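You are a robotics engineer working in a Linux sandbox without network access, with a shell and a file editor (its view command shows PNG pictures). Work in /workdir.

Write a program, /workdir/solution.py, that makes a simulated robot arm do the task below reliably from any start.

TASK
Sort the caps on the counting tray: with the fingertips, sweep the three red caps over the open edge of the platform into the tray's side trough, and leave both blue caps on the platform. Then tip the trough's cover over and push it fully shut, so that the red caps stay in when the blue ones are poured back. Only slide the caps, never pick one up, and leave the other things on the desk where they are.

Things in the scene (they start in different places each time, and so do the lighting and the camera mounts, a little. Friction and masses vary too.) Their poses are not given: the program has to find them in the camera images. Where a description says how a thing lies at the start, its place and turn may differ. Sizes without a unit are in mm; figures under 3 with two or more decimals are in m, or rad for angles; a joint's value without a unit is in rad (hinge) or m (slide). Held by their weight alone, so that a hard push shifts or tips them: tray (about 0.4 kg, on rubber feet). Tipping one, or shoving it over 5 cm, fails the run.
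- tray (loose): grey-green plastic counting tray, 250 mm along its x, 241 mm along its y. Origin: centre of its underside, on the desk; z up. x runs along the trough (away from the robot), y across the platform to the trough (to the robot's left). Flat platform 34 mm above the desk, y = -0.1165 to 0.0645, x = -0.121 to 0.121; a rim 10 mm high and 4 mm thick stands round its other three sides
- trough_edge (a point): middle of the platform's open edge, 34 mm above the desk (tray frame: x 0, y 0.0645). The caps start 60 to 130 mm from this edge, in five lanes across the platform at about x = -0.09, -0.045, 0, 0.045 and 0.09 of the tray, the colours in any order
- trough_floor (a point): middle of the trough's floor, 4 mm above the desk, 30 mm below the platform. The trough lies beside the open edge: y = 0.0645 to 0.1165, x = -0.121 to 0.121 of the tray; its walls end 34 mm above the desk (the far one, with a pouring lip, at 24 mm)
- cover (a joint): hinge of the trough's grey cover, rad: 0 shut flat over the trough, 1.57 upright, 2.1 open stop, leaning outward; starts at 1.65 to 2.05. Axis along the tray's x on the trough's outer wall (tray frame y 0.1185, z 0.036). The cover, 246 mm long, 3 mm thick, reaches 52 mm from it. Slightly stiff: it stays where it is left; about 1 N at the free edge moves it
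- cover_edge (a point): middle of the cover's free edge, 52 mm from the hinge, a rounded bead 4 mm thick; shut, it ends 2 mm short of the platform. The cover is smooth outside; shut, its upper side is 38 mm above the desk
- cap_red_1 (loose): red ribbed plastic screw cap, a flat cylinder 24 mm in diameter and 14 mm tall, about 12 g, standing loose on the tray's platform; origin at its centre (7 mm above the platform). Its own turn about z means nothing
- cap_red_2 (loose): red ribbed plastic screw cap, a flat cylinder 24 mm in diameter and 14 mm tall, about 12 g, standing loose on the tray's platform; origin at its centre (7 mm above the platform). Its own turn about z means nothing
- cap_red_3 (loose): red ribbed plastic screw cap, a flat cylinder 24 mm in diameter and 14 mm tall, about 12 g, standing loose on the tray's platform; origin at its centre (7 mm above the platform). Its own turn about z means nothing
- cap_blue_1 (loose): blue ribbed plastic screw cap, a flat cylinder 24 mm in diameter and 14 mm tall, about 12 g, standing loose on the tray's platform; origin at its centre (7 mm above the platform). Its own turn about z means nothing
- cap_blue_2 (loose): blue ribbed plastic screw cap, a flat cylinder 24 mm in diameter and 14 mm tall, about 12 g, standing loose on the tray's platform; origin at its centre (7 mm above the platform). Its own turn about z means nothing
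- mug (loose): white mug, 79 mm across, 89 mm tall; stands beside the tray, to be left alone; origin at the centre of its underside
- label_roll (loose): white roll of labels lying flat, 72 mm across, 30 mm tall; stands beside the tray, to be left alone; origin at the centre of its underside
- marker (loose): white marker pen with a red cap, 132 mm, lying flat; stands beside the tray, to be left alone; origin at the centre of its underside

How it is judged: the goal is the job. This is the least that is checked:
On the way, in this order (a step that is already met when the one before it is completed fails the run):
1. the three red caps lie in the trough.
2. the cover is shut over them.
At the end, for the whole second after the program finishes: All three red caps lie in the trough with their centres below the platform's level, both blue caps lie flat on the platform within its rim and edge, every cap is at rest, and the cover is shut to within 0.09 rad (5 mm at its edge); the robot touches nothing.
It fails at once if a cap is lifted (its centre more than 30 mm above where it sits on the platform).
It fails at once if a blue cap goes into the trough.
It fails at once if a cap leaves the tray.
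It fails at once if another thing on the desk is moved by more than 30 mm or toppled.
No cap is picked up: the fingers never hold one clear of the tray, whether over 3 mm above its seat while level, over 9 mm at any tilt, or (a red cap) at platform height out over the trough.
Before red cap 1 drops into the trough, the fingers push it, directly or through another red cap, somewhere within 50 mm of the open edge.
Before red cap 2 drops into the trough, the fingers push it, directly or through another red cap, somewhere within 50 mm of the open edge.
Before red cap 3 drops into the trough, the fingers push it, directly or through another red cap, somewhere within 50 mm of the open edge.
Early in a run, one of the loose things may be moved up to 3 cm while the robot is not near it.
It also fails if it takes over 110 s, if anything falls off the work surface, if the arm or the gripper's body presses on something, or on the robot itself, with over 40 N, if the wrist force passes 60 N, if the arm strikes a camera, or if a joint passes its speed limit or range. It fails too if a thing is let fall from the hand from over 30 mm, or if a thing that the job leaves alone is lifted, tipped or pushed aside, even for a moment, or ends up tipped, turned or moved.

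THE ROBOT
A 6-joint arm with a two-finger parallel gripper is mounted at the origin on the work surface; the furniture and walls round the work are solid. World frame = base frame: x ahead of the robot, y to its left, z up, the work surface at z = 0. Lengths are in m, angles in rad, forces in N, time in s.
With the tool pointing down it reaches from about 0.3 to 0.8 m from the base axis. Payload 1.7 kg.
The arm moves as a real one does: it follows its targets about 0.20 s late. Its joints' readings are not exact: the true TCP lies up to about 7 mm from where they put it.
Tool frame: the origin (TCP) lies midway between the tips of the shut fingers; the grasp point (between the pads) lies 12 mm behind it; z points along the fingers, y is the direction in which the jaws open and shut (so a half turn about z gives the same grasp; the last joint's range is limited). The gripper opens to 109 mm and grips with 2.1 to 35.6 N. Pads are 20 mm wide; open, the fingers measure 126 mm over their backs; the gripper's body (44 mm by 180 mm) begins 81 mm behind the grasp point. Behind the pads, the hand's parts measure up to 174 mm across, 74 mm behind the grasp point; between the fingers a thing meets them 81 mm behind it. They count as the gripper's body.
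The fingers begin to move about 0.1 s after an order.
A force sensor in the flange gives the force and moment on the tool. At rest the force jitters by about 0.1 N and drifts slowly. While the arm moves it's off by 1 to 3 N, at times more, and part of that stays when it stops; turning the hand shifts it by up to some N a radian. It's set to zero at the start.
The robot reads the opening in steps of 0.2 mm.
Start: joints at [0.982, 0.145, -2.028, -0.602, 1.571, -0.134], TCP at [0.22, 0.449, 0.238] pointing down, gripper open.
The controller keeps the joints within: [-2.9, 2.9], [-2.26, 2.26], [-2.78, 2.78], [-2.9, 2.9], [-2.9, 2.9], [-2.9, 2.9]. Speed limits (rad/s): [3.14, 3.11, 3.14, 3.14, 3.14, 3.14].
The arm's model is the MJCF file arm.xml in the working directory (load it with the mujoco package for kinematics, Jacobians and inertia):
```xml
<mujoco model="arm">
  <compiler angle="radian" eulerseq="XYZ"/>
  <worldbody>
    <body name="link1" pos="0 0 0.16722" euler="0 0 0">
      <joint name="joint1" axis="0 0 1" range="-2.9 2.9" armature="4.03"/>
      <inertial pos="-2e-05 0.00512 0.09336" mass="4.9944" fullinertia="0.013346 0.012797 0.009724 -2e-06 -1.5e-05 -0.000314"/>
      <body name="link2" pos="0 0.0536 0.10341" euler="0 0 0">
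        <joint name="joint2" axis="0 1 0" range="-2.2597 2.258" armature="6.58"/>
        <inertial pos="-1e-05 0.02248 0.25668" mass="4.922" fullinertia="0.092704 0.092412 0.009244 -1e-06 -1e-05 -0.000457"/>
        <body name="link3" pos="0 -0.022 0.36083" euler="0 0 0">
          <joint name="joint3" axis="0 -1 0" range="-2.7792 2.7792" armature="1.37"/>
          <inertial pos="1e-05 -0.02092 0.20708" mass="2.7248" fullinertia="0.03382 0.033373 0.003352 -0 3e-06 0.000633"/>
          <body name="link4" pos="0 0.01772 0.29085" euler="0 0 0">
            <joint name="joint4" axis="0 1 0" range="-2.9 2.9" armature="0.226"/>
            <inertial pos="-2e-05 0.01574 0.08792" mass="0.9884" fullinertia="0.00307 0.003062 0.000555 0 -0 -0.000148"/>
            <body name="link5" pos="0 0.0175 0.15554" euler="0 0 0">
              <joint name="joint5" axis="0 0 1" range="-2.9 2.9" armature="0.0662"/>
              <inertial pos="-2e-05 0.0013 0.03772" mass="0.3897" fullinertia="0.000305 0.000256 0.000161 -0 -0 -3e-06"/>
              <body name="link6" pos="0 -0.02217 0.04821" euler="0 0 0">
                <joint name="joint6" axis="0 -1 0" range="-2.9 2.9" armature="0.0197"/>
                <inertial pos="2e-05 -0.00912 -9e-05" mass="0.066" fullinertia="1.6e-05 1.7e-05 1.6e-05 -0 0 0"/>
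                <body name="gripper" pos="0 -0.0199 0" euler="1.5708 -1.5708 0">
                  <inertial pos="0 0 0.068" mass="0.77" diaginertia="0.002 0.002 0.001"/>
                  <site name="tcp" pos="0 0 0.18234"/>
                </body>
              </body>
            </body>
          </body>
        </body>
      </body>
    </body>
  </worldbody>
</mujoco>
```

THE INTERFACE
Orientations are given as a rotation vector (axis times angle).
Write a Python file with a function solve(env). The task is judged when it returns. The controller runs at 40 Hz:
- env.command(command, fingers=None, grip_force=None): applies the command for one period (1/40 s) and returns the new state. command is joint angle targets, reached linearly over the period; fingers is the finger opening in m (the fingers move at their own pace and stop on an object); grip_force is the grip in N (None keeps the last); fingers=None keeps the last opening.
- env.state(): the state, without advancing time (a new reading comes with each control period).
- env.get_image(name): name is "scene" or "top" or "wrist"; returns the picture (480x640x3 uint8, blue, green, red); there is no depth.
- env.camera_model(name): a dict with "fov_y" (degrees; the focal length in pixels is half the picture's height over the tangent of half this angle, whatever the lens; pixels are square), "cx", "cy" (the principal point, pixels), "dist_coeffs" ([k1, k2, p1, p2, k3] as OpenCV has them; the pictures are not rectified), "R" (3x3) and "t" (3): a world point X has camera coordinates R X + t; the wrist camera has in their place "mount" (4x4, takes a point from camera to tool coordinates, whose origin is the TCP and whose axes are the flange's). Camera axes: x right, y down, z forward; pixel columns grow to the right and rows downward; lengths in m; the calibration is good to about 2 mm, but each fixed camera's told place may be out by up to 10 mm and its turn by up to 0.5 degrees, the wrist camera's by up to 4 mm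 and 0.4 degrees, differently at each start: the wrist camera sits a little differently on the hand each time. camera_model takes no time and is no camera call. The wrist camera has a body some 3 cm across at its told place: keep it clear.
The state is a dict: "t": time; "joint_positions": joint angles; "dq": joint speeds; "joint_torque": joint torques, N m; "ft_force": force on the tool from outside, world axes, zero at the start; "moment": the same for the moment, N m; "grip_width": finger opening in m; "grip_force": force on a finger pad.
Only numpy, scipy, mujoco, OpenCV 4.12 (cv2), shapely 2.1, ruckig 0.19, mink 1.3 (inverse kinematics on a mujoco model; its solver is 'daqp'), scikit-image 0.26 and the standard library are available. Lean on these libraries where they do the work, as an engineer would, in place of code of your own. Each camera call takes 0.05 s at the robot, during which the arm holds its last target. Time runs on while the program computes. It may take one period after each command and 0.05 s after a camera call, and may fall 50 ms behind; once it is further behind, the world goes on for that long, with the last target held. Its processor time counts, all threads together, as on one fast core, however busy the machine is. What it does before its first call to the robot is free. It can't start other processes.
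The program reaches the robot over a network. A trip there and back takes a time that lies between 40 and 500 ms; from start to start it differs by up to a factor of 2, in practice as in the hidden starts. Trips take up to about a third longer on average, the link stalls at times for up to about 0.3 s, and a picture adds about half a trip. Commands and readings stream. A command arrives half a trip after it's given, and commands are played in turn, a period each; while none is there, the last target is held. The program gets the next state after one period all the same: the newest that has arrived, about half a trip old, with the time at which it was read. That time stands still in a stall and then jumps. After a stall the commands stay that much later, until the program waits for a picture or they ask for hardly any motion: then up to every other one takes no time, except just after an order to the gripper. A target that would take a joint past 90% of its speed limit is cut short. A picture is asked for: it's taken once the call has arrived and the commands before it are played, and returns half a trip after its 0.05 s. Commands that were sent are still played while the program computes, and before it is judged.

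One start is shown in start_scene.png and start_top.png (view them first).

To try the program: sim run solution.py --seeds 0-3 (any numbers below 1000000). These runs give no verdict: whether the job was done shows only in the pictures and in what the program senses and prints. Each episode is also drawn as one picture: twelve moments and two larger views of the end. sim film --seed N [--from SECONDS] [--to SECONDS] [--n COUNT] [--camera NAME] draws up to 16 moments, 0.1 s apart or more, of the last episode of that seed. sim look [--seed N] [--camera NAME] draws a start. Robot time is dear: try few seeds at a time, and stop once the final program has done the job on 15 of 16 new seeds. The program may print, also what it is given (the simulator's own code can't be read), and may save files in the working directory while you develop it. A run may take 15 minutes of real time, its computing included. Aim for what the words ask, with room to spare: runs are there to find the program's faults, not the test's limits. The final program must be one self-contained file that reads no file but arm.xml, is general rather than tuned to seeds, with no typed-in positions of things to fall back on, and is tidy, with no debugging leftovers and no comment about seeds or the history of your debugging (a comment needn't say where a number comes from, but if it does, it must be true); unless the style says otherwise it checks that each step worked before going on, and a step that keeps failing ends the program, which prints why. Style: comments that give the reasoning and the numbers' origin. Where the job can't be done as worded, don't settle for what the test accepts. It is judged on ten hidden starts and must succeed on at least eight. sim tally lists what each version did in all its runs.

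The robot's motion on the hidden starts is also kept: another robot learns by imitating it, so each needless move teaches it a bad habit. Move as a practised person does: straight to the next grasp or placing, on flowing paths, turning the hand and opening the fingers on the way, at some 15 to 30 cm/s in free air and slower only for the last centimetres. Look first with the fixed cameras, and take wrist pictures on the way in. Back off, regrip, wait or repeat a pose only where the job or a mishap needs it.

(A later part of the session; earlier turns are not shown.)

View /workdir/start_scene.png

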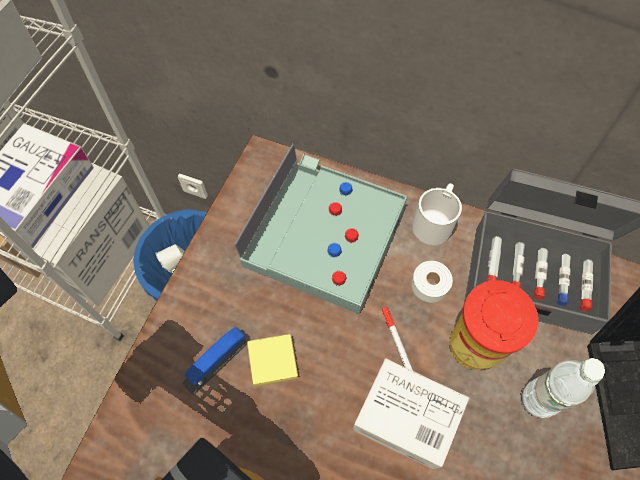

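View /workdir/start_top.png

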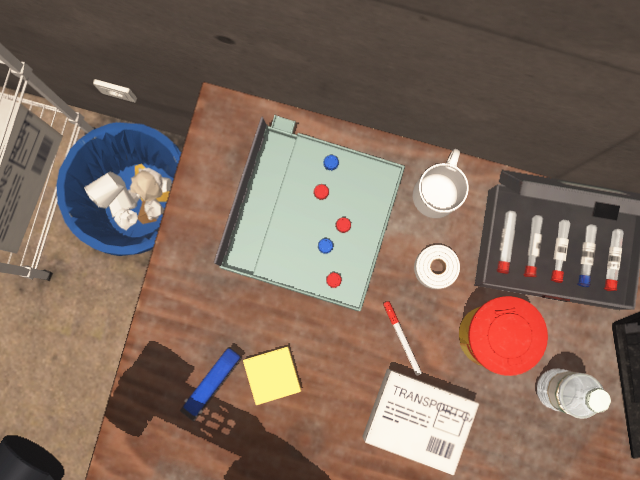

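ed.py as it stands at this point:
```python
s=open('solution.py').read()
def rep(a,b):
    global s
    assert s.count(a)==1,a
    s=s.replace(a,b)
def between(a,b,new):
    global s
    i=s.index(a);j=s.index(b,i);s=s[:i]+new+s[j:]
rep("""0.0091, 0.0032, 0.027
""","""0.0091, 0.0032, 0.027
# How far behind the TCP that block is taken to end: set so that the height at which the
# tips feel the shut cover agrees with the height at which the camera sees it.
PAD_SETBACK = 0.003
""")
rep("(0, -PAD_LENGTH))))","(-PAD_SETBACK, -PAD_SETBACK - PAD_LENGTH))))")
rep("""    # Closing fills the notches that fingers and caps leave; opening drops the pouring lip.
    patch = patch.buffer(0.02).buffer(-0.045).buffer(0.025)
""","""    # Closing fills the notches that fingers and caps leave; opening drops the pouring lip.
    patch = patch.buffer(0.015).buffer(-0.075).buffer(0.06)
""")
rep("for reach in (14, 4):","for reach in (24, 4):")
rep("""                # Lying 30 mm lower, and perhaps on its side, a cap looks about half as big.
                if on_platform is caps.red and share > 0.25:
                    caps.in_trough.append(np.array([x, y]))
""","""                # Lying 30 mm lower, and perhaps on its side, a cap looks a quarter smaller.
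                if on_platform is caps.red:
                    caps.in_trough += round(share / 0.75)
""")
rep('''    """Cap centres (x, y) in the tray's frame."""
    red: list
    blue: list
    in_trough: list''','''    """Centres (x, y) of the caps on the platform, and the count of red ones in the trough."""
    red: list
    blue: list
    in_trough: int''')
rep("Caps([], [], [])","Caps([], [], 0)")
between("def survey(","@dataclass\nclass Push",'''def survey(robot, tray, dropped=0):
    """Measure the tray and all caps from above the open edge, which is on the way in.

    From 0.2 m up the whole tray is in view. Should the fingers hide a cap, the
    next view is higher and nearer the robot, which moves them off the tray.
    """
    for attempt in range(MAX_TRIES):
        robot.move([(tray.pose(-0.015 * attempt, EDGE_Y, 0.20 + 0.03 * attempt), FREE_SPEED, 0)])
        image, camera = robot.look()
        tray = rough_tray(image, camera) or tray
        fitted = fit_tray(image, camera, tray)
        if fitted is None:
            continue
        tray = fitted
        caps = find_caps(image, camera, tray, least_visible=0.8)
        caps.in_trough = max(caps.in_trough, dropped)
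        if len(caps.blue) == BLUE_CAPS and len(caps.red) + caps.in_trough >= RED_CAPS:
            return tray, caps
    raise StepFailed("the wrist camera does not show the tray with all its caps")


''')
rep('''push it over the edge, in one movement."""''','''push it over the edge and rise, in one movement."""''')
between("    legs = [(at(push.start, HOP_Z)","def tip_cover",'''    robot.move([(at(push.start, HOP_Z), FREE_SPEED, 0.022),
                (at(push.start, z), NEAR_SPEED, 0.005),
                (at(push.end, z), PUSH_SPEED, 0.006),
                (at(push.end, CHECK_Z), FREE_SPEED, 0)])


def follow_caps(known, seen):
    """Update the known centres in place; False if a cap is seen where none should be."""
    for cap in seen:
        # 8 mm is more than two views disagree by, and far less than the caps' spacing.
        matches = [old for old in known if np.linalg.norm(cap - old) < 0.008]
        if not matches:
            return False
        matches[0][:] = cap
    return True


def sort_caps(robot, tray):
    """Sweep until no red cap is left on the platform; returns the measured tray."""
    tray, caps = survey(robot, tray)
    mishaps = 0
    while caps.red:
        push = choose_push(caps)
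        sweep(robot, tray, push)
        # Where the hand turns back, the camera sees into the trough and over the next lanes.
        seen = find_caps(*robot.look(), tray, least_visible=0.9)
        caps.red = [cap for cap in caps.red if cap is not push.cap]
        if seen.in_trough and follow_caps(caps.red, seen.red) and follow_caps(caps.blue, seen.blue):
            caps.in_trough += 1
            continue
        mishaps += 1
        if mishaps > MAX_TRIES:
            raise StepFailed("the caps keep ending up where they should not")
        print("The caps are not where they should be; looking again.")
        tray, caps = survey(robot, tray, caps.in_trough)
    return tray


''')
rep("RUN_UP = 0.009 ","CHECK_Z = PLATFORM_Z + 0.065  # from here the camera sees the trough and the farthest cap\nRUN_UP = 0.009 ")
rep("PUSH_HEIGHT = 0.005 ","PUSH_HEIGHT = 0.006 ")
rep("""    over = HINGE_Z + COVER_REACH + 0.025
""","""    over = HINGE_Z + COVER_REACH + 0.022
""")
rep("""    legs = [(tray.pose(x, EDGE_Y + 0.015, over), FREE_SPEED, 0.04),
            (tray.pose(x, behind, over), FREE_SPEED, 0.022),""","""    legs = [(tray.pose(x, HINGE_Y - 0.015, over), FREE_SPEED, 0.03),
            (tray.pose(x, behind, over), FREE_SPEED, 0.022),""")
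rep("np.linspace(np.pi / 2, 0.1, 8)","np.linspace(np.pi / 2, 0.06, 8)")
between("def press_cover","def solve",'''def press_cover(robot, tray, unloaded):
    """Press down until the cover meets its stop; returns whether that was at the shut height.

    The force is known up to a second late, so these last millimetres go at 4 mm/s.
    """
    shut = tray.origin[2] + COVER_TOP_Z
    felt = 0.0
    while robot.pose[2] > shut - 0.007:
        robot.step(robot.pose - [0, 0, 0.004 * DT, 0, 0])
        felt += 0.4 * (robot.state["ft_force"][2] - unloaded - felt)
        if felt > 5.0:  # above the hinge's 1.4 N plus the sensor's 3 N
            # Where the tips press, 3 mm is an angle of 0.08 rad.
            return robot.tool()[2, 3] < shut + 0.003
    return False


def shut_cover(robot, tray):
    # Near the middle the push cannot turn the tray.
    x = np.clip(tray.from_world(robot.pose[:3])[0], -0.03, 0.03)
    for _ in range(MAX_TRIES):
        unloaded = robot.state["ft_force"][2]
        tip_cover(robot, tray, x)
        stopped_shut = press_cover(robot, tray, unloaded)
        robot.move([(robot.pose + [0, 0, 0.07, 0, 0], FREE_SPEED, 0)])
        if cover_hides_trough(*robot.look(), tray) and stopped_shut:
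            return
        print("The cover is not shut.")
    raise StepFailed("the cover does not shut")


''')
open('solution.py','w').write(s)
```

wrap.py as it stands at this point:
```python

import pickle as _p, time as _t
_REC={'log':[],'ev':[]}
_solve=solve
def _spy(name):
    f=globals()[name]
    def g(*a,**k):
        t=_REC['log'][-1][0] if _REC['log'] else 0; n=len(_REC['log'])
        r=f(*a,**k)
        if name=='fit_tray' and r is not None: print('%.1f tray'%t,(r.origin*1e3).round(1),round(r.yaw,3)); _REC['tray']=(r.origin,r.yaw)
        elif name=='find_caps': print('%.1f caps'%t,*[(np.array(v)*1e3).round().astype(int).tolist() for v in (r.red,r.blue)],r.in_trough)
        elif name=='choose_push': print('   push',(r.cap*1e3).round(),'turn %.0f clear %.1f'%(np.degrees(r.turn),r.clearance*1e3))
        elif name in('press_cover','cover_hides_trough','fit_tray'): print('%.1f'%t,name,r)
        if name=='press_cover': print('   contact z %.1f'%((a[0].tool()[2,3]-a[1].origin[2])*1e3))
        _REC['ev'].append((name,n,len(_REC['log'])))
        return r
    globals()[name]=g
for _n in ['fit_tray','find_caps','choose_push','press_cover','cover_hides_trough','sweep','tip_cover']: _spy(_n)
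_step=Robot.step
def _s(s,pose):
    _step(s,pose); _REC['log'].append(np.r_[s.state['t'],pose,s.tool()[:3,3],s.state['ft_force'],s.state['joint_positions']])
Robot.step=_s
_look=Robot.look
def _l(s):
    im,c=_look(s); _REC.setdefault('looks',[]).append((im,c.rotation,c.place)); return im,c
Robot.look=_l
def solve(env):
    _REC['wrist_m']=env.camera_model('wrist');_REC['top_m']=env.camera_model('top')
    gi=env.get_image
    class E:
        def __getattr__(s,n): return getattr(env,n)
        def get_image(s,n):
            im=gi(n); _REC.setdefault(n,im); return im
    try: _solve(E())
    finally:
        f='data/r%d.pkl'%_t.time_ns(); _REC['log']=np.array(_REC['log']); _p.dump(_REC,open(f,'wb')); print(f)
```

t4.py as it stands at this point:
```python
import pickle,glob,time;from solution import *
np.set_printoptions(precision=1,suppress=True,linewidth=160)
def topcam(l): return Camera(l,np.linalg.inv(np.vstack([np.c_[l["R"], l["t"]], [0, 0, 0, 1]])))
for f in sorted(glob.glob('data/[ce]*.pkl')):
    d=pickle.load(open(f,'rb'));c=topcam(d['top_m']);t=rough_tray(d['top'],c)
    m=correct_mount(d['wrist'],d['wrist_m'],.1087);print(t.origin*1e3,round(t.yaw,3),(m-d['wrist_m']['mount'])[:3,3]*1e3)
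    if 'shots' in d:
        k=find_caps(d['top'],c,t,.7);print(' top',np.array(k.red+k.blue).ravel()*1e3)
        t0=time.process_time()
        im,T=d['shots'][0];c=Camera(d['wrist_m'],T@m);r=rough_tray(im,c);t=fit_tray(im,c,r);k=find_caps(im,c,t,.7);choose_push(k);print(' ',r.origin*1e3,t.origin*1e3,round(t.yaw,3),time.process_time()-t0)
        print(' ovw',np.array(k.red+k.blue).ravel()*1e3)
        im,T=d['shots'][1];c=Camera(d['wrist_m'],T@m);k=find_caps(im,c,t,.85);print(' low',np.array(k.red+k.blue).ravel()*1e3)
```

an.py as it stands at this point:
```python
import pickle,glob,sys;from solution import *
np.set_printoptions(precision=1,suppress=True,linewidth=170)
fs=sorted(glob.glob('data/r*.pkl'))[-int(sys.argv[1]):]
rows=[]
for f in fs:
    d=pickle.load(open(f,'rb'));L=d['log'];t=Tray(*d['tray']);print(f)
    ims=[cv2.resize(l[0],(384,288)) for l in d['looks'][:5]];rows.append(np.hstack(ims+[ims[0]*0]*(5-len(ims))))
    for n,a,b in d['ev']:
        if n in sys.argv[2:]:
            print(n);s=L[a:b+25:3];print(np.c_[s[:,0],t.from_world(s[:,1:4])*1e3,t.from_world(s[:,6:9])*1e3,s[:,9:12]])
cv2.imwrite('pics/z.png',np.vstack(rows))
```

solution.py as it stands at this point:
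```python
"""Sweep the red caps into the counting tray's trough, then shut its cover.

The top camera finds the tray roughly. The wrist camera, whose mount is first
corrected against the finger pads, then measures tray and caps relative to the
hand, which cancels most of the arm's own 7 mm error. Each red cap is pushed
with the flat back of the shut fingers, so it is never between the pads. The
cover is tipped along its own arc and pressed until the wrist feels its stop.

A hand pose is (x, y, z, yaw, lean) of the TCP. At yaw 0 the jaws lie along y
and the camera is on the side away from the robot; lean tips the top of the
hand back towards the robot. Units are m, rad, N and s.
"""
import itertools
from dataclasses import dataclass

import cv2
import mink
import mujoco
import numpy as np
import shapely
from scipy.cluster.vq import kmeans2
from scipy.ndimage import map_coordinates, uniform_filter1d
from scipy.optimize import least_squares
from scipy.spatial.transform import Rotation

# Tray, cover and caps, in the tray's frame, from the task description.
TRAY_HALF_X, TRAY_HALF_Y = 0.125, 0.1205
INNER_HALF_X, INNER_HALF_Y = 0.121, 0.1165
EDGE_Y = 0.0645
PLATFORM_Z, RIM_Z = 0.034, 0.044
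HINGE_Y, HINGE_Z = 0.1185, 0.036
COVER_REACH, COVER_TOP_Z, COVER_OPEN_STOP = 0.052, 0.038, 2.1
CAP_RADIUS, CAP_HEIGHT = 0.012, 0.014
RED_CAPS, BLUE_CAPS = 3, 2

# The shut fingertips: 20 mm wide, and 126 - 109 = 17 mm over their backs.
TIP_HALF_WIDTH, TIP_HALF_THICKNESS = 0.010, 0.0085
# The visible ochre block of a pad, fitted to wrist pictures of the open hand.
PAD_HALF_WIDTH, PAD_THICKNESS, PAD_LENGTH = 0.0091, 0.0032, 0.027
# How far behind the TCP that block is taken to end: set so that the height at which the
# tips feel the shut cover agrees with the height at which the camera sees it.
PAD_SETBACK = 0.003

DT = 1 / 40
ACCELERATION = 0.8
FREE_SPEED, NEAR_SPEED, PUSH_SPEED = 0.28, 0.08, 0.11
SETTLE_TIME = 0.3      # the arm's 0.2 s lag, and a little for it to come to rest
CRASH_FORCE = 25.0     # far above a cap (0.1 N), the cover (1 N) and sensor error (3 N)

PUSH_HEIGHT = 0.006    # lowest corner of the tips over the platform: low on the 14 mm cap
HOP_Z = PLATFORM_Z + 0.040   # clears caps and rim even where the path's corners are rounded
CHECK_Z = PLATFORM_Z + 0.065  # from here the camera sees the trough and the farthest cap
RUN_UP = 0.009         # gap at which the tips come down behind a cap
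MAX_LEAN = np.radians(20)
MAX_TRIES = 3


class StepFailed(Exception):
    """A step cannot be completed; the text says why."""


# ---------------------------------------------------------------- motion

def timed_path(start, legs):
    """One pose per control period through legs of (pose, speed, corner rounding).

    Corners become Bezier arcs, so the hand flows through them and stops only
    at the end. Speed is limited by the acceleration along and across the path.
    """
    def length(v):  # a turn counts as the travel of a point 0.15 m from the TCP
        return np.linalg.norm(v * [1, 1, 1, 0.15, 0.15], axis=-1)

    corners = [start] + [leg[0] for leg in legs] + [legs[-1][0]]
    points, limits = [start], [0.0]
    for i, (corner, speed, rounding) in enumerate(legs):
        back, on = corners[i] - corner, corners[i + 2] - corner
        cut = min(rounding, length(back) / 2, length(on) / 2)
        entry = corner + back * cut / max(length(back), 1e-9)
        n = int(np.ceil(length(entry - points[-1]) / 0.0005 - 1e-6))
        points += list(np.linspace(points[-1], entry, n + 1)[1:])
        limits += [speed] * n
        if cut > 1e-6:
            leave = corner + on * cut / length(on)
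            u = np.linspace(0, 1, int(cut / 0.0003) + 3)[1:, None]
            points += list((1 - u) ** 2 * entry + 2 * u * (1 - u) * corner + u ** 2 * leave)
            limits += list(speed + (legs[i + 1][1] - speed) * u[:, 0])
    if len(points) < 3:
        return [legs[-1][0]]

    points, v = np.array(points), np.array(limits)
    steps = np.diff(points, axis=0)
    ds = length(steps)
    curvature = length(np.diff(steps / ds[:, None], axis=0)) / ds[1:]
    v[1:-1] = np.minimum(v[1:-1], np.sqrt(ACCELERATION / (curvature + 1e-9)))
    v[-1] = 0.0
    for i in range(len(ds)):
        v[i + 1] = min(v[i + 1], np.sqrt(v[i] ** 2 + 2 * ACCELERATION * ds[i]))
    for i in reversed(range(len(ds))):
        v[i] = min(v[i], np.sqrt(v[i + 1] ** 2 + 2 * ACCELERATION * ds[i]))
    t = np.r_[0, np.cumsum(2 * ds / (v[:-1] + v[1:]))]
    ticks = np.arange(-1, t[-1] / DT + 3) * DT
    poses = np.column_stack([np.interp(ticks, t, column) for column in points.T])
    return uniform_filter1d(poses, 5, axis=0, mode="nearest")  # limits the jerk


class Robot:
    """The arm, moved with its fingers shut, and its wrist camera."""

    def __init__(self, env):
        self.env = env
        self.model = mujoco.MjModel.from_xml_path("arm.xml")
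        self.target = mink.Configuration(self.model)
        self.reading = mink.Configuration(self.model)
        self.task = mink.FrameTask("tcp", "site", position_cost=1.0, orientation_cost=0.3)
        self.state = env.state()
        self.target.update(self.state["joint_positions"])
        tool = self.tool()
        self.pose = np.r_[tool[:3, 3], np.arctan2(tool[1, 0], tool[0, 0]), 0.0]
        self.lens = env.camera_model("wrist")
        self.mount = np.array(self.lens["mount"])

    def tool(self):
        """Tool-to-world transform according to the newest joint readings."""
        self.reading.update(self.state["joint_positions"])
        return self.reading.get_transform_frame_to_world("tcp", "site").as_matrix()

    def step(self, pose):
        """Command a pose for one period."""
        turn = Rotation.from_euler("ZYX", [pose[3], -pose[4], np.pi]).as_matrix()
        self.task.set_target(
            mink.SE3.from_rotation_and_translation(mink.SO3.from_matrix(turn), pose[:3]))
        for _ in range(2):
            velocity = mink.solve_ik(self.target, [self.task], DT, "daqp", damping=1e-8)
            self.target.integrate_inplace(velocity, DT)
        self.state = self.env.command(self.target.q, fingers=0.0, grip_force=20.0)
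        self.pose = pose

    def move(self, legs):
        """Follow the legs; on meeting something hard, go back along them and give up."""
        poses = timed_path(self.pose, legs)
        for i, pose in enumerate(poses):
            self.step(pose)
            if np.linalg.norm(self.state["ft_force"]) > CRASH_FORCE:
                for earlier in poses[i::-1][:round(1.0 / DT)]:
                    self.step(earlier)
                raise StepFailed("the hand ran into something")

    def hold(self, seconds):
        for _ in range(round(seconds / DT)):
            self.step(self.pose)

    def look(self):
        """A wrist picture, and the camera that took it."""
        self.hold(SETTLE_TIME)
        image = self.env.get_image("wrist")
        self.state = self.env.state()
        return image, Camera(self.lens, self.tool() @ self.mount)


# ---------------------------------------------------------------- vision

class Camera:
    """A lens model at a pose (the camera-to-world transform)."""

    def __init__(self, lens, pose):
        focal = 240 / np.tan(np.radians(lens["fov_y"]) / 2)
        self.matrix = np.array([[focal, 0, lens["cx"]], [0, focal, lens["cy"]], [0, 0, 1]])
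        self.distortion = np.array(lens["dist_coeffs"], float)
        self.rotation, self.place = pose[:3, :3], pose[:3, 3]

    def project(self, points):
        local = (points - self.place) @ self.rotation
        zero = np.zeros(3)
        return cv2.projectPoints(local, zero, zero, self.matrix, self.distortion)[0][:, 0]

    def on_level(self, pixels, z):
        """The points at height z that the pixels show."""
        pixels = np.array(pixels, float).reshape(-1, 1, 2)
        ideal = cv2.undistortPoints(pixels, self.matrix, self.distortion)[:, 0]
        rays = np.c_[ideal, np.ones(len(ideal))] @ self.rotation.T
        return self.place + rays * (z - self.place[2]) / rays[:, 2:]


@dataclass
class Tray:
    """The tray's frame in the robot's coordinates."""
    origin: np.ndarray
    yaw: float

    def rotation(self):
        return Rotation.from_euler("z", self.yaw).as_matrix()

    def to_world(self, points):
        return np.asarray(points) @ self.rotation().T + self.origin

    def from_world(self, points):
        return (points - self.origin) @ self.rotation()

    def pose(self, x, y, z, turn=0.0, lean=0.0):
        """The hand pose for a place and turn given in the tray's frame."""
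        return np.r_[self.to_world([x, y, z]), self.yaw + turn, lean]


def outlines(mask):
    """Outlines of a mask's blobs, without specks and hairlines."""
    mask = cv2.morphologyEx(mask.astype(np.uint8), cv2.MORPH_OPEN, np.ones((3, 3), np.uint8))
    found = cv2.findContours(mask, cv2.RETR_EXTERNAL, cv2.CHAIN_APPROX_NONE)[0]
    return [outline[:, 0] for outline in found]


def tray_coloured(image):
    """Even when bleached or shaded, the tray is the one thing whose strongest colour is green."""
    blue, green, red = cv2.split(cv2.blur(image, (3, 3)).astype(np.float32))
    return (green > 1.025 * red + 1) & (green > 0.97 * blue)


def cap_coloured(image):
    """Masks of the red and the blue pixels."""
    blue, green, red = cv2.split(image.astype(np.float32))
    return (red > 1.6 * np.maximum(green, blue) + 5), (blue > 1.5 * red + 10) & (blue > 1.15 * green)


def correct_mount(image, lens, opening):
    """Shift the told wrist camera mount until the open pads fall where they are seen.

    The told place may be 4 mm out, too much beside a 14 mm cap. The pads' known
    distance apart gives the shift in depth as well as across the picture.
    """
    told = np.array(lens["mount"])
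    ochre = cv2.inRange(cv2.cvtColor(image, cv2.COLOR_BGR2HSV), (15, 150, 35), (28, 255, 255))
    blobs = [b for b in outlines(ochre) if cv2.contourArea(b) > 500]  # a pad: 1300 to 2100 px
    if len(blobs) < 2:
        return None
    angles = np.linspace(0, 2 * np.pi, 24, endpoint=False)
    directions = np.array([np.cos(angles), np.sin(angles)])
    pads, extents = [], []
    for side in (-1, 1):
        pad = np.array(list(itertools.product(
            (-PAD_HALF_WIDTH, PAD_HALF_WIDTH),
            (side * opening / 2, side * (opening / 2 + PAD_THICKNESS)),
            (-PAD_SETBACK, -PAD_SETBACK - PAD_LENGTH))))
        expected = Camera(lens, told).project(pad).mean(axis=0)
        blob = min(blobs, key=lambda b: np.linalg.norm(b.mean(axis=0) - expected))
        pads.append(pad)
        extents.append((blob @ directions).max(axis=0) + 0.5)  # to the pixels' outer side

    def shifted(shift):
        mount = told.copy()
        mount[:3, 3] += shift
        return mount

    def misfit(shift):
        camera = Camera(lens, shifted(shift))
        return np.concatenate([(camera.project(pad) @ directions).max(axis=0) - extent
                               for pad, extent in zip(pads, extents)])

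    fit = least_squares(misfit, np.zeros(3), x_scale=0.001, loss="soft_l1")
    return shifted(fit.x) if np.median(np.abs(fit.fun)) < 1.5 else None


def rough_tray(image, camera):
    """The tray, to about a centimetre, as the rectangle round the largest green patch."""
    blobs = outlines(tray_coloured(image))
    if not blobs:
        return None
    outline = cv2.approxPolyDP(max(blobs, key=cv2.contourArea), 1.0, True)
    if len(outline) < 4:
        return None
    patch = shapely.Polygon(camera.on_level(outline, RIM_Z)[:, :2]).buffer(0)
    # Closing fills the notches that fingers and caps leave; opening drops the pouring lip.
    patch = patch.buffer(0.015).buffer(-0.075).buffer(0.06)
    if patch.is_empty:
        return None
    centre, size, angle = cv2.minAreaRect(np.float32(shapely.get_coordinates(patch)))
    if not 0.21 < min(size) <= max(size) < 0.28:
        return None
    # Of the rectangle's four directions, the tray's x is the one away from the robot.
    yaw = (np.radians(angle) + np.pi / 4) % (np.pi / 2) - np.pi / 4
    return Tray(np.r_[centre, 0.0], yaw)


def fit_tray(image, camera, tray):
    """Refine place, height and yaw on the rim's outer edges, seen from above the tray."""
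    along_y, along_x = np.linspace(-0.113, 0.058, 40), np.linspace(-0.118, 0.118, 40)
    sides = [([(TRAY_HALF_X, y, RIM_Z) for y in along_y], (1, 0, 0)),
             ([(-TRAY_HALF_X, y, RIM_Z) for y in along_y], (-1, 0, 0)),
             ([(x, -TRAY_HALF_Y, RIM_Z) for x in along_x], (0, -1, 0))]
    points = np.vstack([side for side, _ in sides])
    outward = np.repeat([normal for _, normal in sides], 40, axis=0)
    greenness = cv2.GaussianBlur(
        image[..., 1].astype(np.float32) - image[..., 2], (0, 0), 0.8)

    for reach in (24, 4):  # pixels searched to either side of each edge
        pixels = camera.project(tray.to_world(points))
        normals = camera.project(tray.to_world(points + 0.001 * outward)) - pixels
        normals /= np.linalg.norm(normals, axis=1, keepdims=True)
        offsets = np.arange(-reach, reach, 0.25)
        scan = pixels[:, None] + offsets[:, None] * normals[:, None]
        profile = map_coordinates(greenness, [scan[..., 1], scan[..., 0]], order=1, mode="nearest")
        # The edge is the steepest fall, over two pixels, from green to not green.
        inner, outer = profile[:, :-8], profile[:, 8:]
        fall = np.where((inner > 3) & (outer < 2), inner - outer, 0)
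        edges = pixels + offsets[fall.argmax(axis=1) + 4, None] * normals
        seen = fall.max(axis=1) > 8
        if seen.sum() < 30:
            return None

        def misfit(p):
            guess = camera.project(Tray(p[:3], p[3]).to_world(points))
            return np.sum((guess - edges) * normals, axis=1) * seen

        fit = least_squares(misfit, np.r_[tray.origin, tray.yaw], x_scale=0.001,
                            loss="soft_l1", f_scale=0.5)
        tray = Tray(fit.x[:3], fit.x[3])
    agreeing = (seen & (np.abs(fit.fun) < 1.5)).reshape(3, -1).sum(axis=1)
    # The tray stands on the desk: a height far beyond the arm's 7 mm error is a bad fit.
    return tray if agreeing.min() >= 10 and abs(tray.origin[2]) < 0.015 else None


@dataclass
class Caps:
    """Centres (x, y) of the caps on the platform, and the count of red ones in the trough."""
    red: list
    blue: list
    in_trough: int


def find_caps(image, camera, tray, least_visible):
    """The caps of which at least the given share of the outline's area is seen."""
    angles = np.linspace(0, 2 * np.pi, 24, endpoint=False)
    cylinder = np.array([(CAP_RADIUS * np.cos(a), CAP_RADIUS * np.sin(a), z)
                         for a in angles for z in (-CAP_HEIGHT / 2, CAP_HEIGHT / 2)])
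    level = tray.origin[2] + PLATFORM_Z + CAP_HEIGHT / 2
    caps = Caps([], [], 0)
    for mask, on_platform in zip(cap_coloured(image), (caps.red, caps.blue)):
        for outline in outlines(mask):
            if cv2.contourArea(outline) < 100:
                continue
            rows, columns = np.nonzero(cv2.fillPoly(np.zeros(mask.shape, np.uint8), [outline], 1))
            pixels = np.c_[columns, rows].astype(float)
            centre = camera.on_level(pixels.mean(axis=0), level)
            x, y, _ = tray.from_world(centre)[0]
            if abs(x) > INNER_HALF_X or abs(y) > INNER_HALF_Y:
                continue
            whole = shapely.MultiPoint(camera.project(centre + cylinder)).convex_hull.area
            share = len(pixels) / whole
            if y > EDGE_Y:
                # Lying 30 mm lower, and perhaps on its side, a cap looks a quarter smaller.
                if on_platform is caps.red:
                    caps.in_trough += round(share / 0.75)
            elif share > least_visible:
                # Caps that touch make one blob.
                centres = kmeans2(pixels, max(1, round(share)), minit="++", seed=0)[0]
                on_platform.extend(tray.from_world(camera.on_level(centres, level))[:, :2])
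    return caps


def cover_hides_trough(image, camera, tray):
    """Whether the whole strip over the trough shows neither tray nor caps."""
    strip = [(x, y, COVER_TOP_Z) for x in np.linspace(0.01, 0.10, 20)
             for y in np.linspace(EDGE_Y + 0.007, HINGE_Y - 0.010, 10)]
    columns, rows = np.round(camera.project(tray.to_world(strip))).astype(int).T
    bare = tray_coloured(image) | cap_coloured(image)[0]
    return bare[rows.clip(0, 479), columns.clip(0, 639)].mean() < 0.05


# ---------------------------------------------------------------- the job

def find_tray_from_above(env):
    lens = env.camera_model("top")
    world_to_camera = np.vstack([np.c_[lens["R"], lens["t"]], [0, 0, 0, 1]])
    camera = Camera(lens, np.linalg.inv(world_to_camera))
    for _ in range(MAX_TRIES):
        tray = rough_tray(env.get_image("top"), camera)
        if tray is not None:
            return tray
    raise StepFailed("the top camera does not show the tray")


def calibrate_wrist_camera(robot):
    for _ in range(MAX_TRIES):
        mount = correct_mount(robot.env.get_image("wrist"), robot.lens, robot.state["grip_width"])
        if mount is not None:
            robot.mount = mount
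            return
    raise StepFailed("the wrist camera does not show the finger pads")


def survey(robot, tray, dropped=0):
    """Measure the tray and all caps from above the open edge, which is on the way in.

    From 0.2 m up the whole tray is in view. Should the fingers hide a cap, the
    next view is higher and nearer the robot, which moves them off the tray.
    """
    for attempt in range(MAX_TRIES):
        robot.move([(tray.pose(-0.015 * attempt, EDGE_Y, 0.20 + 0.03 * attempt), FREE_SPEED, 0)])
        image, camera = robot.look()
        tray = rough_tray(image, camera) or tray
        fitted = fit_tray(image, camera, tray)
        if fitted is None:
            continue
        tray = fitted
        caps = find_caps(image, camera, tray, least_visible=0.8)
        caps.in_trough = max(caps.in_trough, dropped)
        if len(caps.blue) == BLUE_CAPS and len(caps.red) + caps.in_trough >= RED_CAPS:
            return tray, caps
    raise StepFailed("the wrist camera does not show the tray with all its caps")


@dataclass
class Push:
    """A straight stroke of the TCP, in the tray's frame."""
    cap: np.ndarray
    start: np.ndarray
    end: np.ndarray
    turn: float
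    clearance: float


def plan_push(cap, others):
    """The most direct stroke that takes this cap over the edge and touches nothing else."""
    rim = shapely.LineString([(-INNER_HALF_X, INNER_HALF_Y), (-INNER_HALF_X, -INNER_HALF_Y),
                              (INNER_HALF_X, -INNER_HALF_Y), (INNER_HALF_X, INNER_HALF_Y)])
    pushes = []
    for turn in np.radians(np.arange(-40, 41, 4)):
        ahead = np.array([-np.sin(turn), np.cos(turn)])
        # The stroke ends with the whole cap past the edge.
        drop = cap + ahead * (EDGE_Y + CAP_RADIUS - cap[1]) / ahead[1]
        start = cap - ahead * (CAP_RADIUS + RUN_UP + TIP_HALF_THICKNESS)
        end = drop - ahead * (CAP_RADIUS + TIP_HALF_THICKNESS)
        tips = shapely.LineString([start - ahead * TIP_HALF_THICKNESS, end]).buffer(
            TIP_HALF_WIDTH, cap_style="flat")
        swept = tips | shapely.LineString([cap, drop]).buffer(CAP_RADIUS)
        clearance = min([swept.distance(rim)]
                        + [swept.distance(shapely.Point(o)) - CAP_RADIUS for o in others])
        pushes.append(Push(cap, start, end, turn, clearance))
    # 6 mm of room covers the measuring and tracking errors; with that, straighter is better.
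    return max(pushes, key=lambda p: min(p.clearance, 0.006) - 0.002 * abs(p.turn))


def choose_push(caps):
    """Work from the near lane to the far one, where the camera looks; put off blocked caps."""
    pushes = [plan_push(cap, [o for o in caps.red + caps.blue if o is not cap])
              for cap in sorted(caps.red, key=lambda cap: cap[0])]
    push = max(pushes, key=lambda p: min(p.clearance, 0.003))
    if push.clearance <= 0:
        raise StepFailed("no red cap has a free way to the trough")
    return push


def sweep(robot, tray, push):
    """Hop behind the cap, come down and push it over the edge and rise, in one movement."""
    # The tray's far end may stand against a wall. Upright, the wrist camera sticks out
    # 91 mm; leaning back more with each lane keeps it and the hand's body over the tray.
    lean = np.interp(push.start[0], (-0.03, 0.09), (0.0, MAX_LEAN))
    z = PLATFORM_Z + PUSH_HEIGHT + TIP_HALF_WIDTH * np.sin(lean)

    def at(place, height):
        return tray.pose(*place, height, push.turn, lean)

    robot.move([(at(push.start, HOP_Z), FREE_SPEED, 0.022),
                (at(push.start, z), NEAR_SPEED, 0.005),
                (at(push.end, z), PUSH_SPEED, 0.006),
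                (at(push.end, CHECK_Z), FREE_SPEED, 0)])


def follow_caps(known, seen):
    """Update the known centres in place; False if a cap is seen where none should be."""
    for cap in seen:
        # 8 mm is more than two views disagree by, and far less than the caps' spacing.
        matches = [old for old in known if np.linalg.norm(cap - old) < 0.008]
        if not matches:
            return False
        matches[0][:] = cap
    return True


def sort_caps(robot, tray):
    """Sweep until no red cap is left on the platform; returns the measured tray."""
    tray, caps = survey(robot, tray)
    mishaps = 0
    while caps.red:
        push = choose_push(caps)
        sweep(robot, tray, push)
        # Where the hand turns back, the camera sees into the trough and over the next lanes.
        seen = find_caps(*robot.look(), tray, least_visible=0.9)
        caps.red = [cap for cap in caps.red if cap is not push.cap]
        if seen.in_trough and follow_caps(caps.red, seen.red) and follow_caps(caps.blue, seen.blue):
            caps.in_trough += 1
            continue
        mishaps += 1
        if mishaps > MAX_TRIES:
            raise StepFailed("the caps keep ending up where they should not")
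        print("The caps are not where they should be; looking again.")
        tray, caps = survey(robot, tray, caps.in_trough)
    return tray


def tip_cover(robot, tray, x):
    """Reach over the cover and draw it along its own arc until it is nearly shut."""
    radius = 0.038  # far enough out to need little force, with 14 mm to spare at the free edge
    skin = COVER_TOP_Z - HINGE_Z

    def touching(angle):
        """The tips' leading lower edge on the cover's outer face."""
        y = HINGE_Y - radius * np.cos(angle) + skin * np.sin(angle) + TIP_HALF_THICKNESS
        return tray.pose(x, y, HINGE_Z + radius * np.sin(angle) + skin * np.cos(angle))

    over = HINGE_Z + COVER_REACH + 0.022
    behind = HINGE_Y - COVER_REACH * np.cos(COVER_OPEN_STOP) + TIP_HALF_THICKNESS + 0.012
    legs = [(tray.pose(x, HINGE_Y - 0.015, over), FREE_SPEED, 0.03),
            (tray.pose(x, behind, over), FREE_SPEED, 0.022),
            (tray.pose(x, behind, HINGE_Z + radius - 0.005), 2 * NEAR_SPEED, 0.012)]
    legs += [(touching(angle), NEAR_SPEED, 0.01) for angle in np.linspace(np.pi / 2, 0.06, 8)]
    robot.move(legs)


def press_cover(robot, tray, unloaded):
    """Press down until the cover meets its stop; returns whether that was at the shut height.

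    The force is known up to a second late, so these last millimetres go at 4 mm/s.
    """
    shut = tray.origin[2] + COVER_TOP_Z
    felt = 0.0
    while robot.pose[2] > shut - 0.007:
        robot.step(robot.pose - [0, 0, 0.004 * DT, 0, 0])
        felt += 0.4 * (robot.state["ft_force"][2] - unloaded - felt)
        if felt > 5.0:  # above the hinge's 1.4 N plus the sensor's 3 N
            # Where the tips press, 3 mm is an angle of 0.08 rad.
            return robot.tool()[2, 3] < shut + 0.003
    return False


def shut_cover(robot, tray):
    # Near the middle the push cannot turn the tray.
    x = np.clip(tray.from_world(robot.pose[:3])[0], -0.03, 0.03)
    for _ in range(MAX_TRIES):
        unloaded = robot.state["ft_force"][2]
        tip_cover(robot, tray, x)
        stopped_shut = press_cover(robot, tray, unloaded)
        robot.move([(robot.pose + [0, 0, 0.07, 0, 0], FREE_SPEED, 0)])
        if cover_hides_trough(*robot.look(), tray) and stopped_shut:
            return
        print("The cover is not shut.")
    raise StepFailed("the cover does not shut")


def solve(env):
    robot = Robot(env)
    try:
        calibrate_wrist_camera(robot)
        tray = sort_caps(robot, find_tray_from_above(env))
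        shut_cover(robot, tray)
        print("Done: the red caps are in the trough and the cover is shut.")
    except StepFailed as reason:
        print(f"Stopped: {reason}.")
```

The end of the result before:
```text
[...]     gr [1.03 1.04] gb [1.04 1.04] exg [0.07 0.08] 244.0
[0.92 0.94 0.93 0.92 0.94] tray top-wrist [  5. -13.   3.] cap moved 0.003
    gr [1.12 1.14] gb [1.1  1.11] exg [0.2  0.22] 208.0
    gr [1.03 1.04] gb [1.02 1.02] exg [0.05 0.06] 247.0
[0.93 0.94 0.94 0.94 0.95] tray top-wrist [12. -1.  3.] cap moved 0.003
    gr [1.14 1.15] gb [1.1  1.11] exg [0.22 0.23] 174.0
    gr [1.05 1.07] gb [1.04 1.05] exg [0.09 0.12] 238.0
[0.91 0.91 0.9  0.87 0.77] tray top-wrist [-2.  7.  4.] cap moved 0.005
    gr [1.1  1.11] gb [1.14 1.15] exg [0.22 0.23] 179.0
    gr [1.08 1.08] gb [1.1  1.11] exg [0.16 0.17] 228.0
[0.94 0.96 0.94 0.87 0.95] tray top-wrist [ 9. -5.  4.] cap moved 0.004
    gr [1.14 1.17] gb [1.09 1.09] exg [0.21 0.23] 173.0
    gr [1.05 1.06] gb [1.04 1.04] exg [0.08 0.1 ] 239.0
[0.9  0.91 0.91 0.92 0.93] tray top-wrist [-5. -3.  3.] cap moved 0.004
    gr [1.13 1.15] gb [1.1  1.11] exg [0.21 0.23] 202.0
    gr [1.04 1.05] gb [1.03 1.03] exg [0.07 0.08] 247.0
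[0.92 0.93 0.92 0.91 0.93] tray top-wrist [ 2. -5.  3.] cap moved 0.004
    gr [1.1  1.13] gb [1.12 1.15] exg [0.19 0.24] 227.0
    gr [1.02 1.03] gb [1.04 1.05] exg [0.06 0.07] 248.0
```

```bash
cd /workdir; cat > ed2.py <<'E'
exec(open('ed.py').read().split('rep("""0.0091')[0])
rep("CRASH_FORCE = 25.0     # far above a cap (0.1 N), the cover (1 N) and sensor error (3 N)",
    "CRASH_FORCE = 20.0     # far above a cap (0.1 N), the cover (1 N) and the sensor's drift")
rep("""        self.target.update(self.state["joint_positions"])
        tool = self.tool()
""","""        self.readings = []  # the state after each command
        self.target.update(self.state["joint_positions"])
        tool = self.tool(self.state)
""")
rep('''    def tool(self):
        """Tool-to-world transform according to the newest joint readings."""
        self.reading.update(self.state["joint_positions"])
        return self.reading.get''','''    def tool(self, state):
        """Tool-to-world transform according to a state's joint readings."""
        self.measured.update(state["joint_positions"])
        return self.measured.get''')
rep("self.reading = mink","self.measured = mink")
rep("self.tool() @ self.mount","self.tool(self.state) @ self.mount")
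rep("        self.pose = pose\n","        self.readings.append(self.state)\n        self.pose = pose\n")
between("    def move(self","    def hold",'''    def move(self, legs, guarded=True):
        """Follow the legs; if guarded, back off and give up on meeting something hard."""
        poses = timed_path(self.pose, legs)
        unloaded = np.array(self.state["ft_force"])
        for i, pose in enumerate(poses):
            self.step(pose)
            if guarded and np.linalg.norm(self.state["ft_force"] - unloaded) > CRASH_FORCE:
                for earlier in poses[i::-1][:round(1.2 / DT)]:  # the reading is up to 1 s old
                    self.step(earlier)
                raise StepFailed("the hand ran into something")

''')
between("def tray_coloured","def correct_mount",'''def tray_coloured(image):
    """Green in any light. The ratios keep out brown, yellow, blue and the cover's grey."""
    blue, green, red = cv2.split(cv2.blur(image, (3, 3)).astype(np.float32))
    return (green > 1.02 * red) & (green > 0.97 * blue) & (2 * green - red - blue > 0.05 * green + 4)


def bleached(image):
    """Pixels so bright that the tray's green is lost; the desk stays reddish even then."""
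    _, green, red = cv2.split(cv2.blur(image, (3, 3)))
    return (green > 220) & (green >= red)


def cap_coloured(image):
    """Masks of the red and the blue pixels; the ochre pads (hue 19) are neither."""
    hue, saturation, value = cv2.split(cv2.cvtColor(image, cv2.COLOR_BGR2HSV))
    vivid = (saturation > 80) & (value > 40)
    return vivid & ((hue < 8) | (hue > 170)), vivid & (hue > 97) & (hue < 125)


''')
rep("outlines(tray_coloured(image))","outlines(tray_coloured(image) | bleached(image))")
rep("""    # Closing fills the notches that fingers and caps leave; opening drops the pouring lip.
    patch = patch.buffer(0.015).buffer(-0.075).buffer(0.06)
""","""    # Closing fills the notches that caps leave; opening drops the lip and white neighbours.
    patch = patch.buffer(0.005).buffer(-0.065).buffer(0.06)
""")
rep("""    caps = Caps([], [], 0)
""","""    border = shapely.box(-INNER_HALF_X, -INNER_HALF_Y, INNER_HALF_X, INNER_HALF_Y).segmentize(0.03)
    border = camera.project(tray.to_world([(x, y, COVER_TOP_Z) for x, y in border.exterior.coords]))
    inside = cv2.fillPoly(np.zeros(image.shape[:2], np.uint8), [np.int32(border)], 1) > 0
    caps = Caps([], [], 0)
""")
rep("for outline in outlines(mask):","for outline in outlines(mask & inside):")
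rep("""            x, y, _ = tray.from_world(centre)[0]
            if abs(x) > INNER_HALF_X or abs(y) > INNER_HALF_Y:
                continue
""","")
rep("if y > EDGE_Y:","if tray.from_world(centre)[0, 1] > EDGE_Y:")
rep("def find_caps(image, camera, tray, least_visible):","def find_caps(image, camera, tray):")
rep('''"""The caps of which at least the given share of the outline's area is seen."""''','''"""The caps in view, each placed where the middle of its outline meets its mid height."""''')
rep("elif share > least_visible:\n                # Caps that touch make one blob.","elif share > 0.75:  # with more hidden, the centre would be over 2 mm out\n                # Caps that touch make one blob.")
rep(", least_visible=0.8","");rep(", least_visible=0.9","")
rep(".mean() < 0.05",".mean() < 0.1")
rep("""    bare = tray_coloured(image) | cap_coloured(image)[0]
""","""    bare = tray_coloured(image) | cap_coloured(image)[0]
""")
rep("""        robot.move([(tray.pose(-0.015 * attempt, EDGE_Y, 0.20 + 0.03 * attempt), FREE_SPEED, 0)])
""","""        view = tray.pose(-0.015 * attempt, EDGE_Y + 0.015, 0.20 + 0.03 * attempt)
        robot.move([(view, FREE_SPEED, 0)])
""")
rep("from above the open edge, which","from above the trough, which")
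between("    pushes = []\n    for turn","def choose_push",'''    pushes = []
    for turn, run_up in itertools.product(np.radians(np.arange(-40, 41, 4)), (RUN_UP, RUN_UP / 2)):
        ahead = np.array([-np.sin(turn), np.cos(turn)])
        # The stroke ends with the whole cap past the edge.
        drop = cap + ahead * (EDGE_Y + CAP_RADIUS - cap[1]) / ahead[1]
        if abs(drop[0]) > max(abs(cap[0]), INNER_HALF_X - CAP_RADIUS - 0.004):
            continue  # it would drive the cap into the side rim
        start = cap - ahead * (CAP_RADIUS + run_up + TIP_HALF_THICKNESS)
        end = drop - ahead * (CAP_RADIUS + TIP_HALF_THICKNESS)
        tips = shapely.LineString([start - ahead * TIP_HALF_THICKNESS, end]).buffer(
            TIP_HALF_WIDTH, cap_style="flat")
        swept = tips | shapely.LineString([cap, drop]).buffer(CAP_RADIUS)
        clearance = min([run_up, tips.distance(rim)]
                        + [swept.distance(shapely.Point(o)) - CAP_RADIUS for o in others])
        pushes.append(Push(cap, start, end, turn, clearance))
    # 6 mm of room covers the measuring and tracking errors; with that, straighter is better.
    return max(pushes, key=lambda p: min(p.clearance, 0.006) - 0.002 * abs(p.turn))


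''')
rep("""    lean = np.interp(push.start[0], (-0.03, 0.09), (0.0, MAX_LEAN))
""","""    # A turned stroke swings one end of the 180 mm body outwards, which counts as a farther lane.
    outermost = push.start[0] + 0.09 * abs(np.sin(push.turn))
    lean = np.interp(outermost, (-0.03, 0.09), (0.0, MAX_LEAN))
""")
between("def tip_cover","def solve",'''def tipping_legs(tray, x):
    """Reach over the cover and draw it along its own arc until it is nearly shut."""
    skin = COVER_TOP_Z - HINGE_Z

    def touching(angle):
        """The tips' leading lower edge on the cover's outer face."""
        y = HINGE_Y - PRESS_RADIUS * np.cos(angle) + skin * np.sin(angle) + TIP_HALF_THICKNESS
        return tray.pose(x, y, HINGE_Z + PRESS_RADIUS * np.sin(angle) + skin * np.cos(angle))

    over = HINGE_Z + COVER_REACH + 0.022
    # Outside the cover even at its open stop, so its angle need not be known.
    behind = HINGE_Y - COVER_REACH * np.cos(COVER_OPEN_STOP) + TIP_HALF_THICKNESS + 0.012
    return [(tray.pose(x, HINGE_Y - 0.015, over), FREE_SPEED, 0.03),
            (tray.pose(x, behind, over), FREE_SPEED, 0.022),
            (tray.pose(x, behind, HINGE_Z + PRESS_RADIUS - 0.005), 2 * NEAR_SPEED, 0.012),
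            *[(touching(angle), NEAR_SPEED, 0.01) for angle in np.linspace(np.pi / 2, 0.12, 8)]]


def met_stop(robot, tray, readings):
    """Whether these readings of a press show the cover's stop, at the height of a shut cover."""
    lowest = min(robot.tool(state)[2, 3] for state in readings) - tray.origin[2]
    force = uniform_filter1d([state["ft_force"][2] for state in readings], 3)
    # The hand ends in free air, which gives the sensor's zero. The hinge alone takes 1.4 N.
    # Where the tips press, 3 mm is an angle of 0.08 rad.
    return force.max() - force[-1] > 4.0 and lowest < COVER_TOP_Z + 0.003


def shut_cover(robot, tray):
    """Tip the cover, press it home and lift off; then check by feel and by sight.

    The force is known too late to stop on it gently. The cover's height is known to
    about 1 mm, so the press simply aims 1.5 mm below it, and the arm gives that much.
    """
    x = np.clip(tray.from_world(robot.pose[:3])[0], -0.03, 0.03)  # mid-tray: no turning moment
    y = HINGE_Y - PRESS_RADIUS + TIP_HALF_THICKNESS
    covered = False
    for attempt in range(MAX_TRIES):
        if covered:  # it only needs pressing again
            legs = [(tray.pose(x, y, COVER_TOP_Z + 0.005), NEAR_SPEED, 0.002)]
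        else:
            legs = tipping_legs(tray, x)
        pressed = tray.pose(x, y, COVER_TOP_Z - 0.0015 - 0.001 * attempt)
        robot.move(legs + [(pressed, PRESS_SPEED, 0)], guarded=not covered)
        first = len(robot.readings)
        robot.hold(0.15)
        robot.move([(tray.pose(x, y, COVER_TOP_Z + 0.07), FREE_SPEED, 0)], guarded=False)
        covered = cover_hides_trough(*robot.look(), tray)
        if covered and met_stop(robot, tray, robot.readings[first:]):
            return
        print("The cover is not fully shut.")
    raise StepFailed("the cover does not shut")


''')
rep(", guarded=not covered","")
rep("FREE_SPEED, NEAR_SPEED, PUSH_SPEED = 0.28, 0.08, 0.11","FREE_SPEED, NEAR_SPEED, PUSH_SPEED, PRESS_SPEED = 0.28, 0.08, 0.11, 0.015")
rep("MAX_TRIES = 3","PRESS_RADIUS = 0.038   # from the hinge: a long lever, with 14 mm to spare at the free edge\nMAX_TRIES = 3")
open('solution.py','w').write(s)
w=open('wrap.py').read()
w=w.replace("'press_cover'","'met_stop'").replace("'tip_cover'","'shut_cover'").replace("s.tool()","s.tool(s.state)")
w=w.replace("print('   contact z %.1f'%((a[0].tool()[2,3]-a[1].origin[2])*1e3))","F=[q['ft_force'][2] for q in a[2]];print('   contact z %.1f force %.1f'%((min(a[0].tool(q)[2,3] for q in a[2])-a[1].origin[2])*1e3,max(F)-F[-1]))")
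open('wrap.py','w').write(w)
E
python3 ed2.py
cat > t8.py <<'E'
import pickle,glob,time;from solution import *
np.set_printoptions(precision=1,suppress=True,linewidth=170)
def topcam(l): return Camera(l,np.linalg.inv(np.vstack([np.c_[l["R"], l["t"]], [0, 0, 0, 1]])))
for f in sorted(glob.glob('data/[ce]*.pkl')):
    d=pickle.load(open(f,'rb'));r=rough_tray(d['top'],topcam(d['top_m']));print(r.origin*1e3,round(r.yaw,3))
for f in sorted(glob.glob('data/r*.pkl')):
    d=pickle.load(open(f,'rb'));t=Tray(*d['tray']);r=rough_tray(d['top'],topcam(d['top_m']));print(f,(r.origin-t.origin)*1e3,round(r.yaw-t.yaw,3))
    for i,(im,R,p) in enumerate(d['looks']):
        T=np.eye(4);T[:3,:3]=R;T[:3,3]=p;c=Camera(d['wrist_m'],T)
        if i==0:r=rough_tray(im,c);print('  rough',(r.origin-t.origin)*1e3,(fit_tray(im,c,r).origin-t.origin)*1e3)
        k=find_caps(im,c,t)
        tr=[t.from_world(c.on_level(o.mean(0),t.origin[2]+.014))[0,:2]*1e3 for o in outlines(cap_coloured(im)[0]) if cv2.contourArea(o)>200]
        print('  ',len(k.red),len(k.blue),k.in_trough,cover_hides_trough(im,c,t),[x for x in tr if 64<x[1]<117 and abs(x[0])<120])
rng=np.random.default_rng(0);bad=0;tn=0;n=0;t0=time.process_time()
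for _ in range(300):
    P=np.c_[np.arange(-2,3)*.045+rng.uniform(-.005,.005,5),rng.uniform(-.0655,.0045,5)][rng.permutation(5)]
    a=rng.uniform(0,6.3);j=rng.integers(5);P[j]+=rng.uniform(.01,.03)*np.array([np.cos(a),np.sin(a)])
    if abs(P[j,0])>.109 or np.sort(np.linalg.norm(P-P[j],axis=1))[1]<.024: continue
    n+=1;k=Caps(list(P[:3]),list(P[3:]),0);turned=0
    try:
        while k.red:
            p=choose_push(k);k.red=[c for c in k.red if c is not p.cap];turned|=abs(p.turn)>.01
    except StepFailed: bad+=1
    tn+=turned
print(n,'unsolved',bad,'turned',tn,(time.process_time()-t0)/n)
E
python3 t8.py
```

```text
[525.9 -67.7   0. ] 0.263
[524.  -78.3   0. ] -0.253
[521.6 -17.9   0. ] 0.019
[541.8 -19.2   0. ] -0.297
[524.4  -2.3   0. ] -0.26
[551.3 -25.7   0. ] -0.124
[535.3 -71.5   0. ] -0.075
[522.4 -48.    0. ] 0.014
[520.  -82.4   0. ] 0.274
[542.5 -47.1   0. ] 0.03
[540.5 -91.2   0. ] -0.248
[574. -37.   0.] -0.153
data/r1799214306163991916.pkl [-9.1 -5.1  5.9] -0.002
  rough [ 1.6 -1.2  5.9] [-0.2 -0.1 -0.3]
   3 2 0 False []
   1 1 1 False [array([-89.7,  99. ])]
   1 0 1 False [array([ 1.8, 72. ])]
   0 1 1 False [array([87.3, 71.5])]
   0 2 0 True []
data/r1799214306962036417.pkl [ 3.7 -1.8  6.9] -0.004
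  rough [ 2.3 -0.9  6.9] [-0.2 -0.6  0. ]
   3 2 0 False []
   3 2 0 False []
   3 2 0 False []
   2 1 1 False [array([ -3.9, 103.3])]
   1 0 2 False [array([ -1.2, 104.1]), array([ 45.9, 103.2])]
   0 0 2 False [array([ 49.6, 103.9]), array([94. , 70.4])]
   0 1 0 True []
data/r1799214409088655623.pkl [  4.8 -14.    3.2] 0.001
  rough [ 1.1 -2.4  3.2] [0. 0. 0.]
   3 2 0 False []
   1 2 1 False [array([-47. ,  74.7])]
   1 1 1 False [array([42. , 70.7])]
   0 0 2 False [array([41.2, 72. ]), array([87. , 98.4])]
   0 1 0 True []
data/r1799214409256947744.pkl [12.  -1.3  3.1] -0.009
  rough [ 1.  -2.1  3.1] [ 0. -0.  0.]
   3 2 0 False []
   2 2 1 False [array([-48.5,  71.2])]
   1 1 2 False [array([-49.7,  71.3]), array([-2.1, 71.5])]
   0 1 1 False [array([87.7, 93.2])]
data/r1799214410813634167.pkl [-3.   7.1  4.3] -0.012
  rough [ 2.  -1.7  4.3] [ 0.4 -0.6  0.2]
   3 2 0 False []
   3 2 0 False []
   1 2 1 False [array([-45.8,  71.3])]
   1 1 2 False [array([-45.9,  71.3]), array([-2.6, 70.3])]
   0 1 1 False [array([91.7, 70.3])]
data/r1799214413420494862.pkl [ 8.7 -5.8  3.9] -0.013
  rough [12.9 -5.4  3.9] [ 0.1 -0.2 -0.2]
   3 2 0 False []
   2 2 1 False [array([-45.2,  70.3])]
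   1 1 1 False [array([46.7, 70.7])]
   0 0 2 False [array([46.5, 71. ]), array([84.7, 88.2])]
   0 1 0 True []
data/r1799214425990066482.pkl [-5.3 -3.2  3. ] -0.016
  rough [ 0.7 -2.4  3. ] [-0.  0.  0.]
   3 2 0 False []
   2 0 1 False [array([-89.4,  71.5])]
   1 1 2 False [array([-90.6,  71.4]), array([-42.8,  71.2])]
   0 2 2 False [array([-85.1,  72.2]), array([-43.7,  71. ]), array([-1.5, 70.4])]
   0 2 0 True []
data/r1799214426494578813.pkl [ 2.3 -5.2  3.5] 0.004
  rough [ 1.1 -2.   3.5] [-0. -0.  0.]
   3 2 0 False []
   1 2 1 False [array([-50.4,  70.9])]
   1 1 2 False [array([-51.4,  71.3]), array([-1.3, 71. ])]
   0 0 1 False [array([90.6, 94.7])]
   0 1 0 True []
278 unsolved 4 turned 50 0.022465583176258994
```

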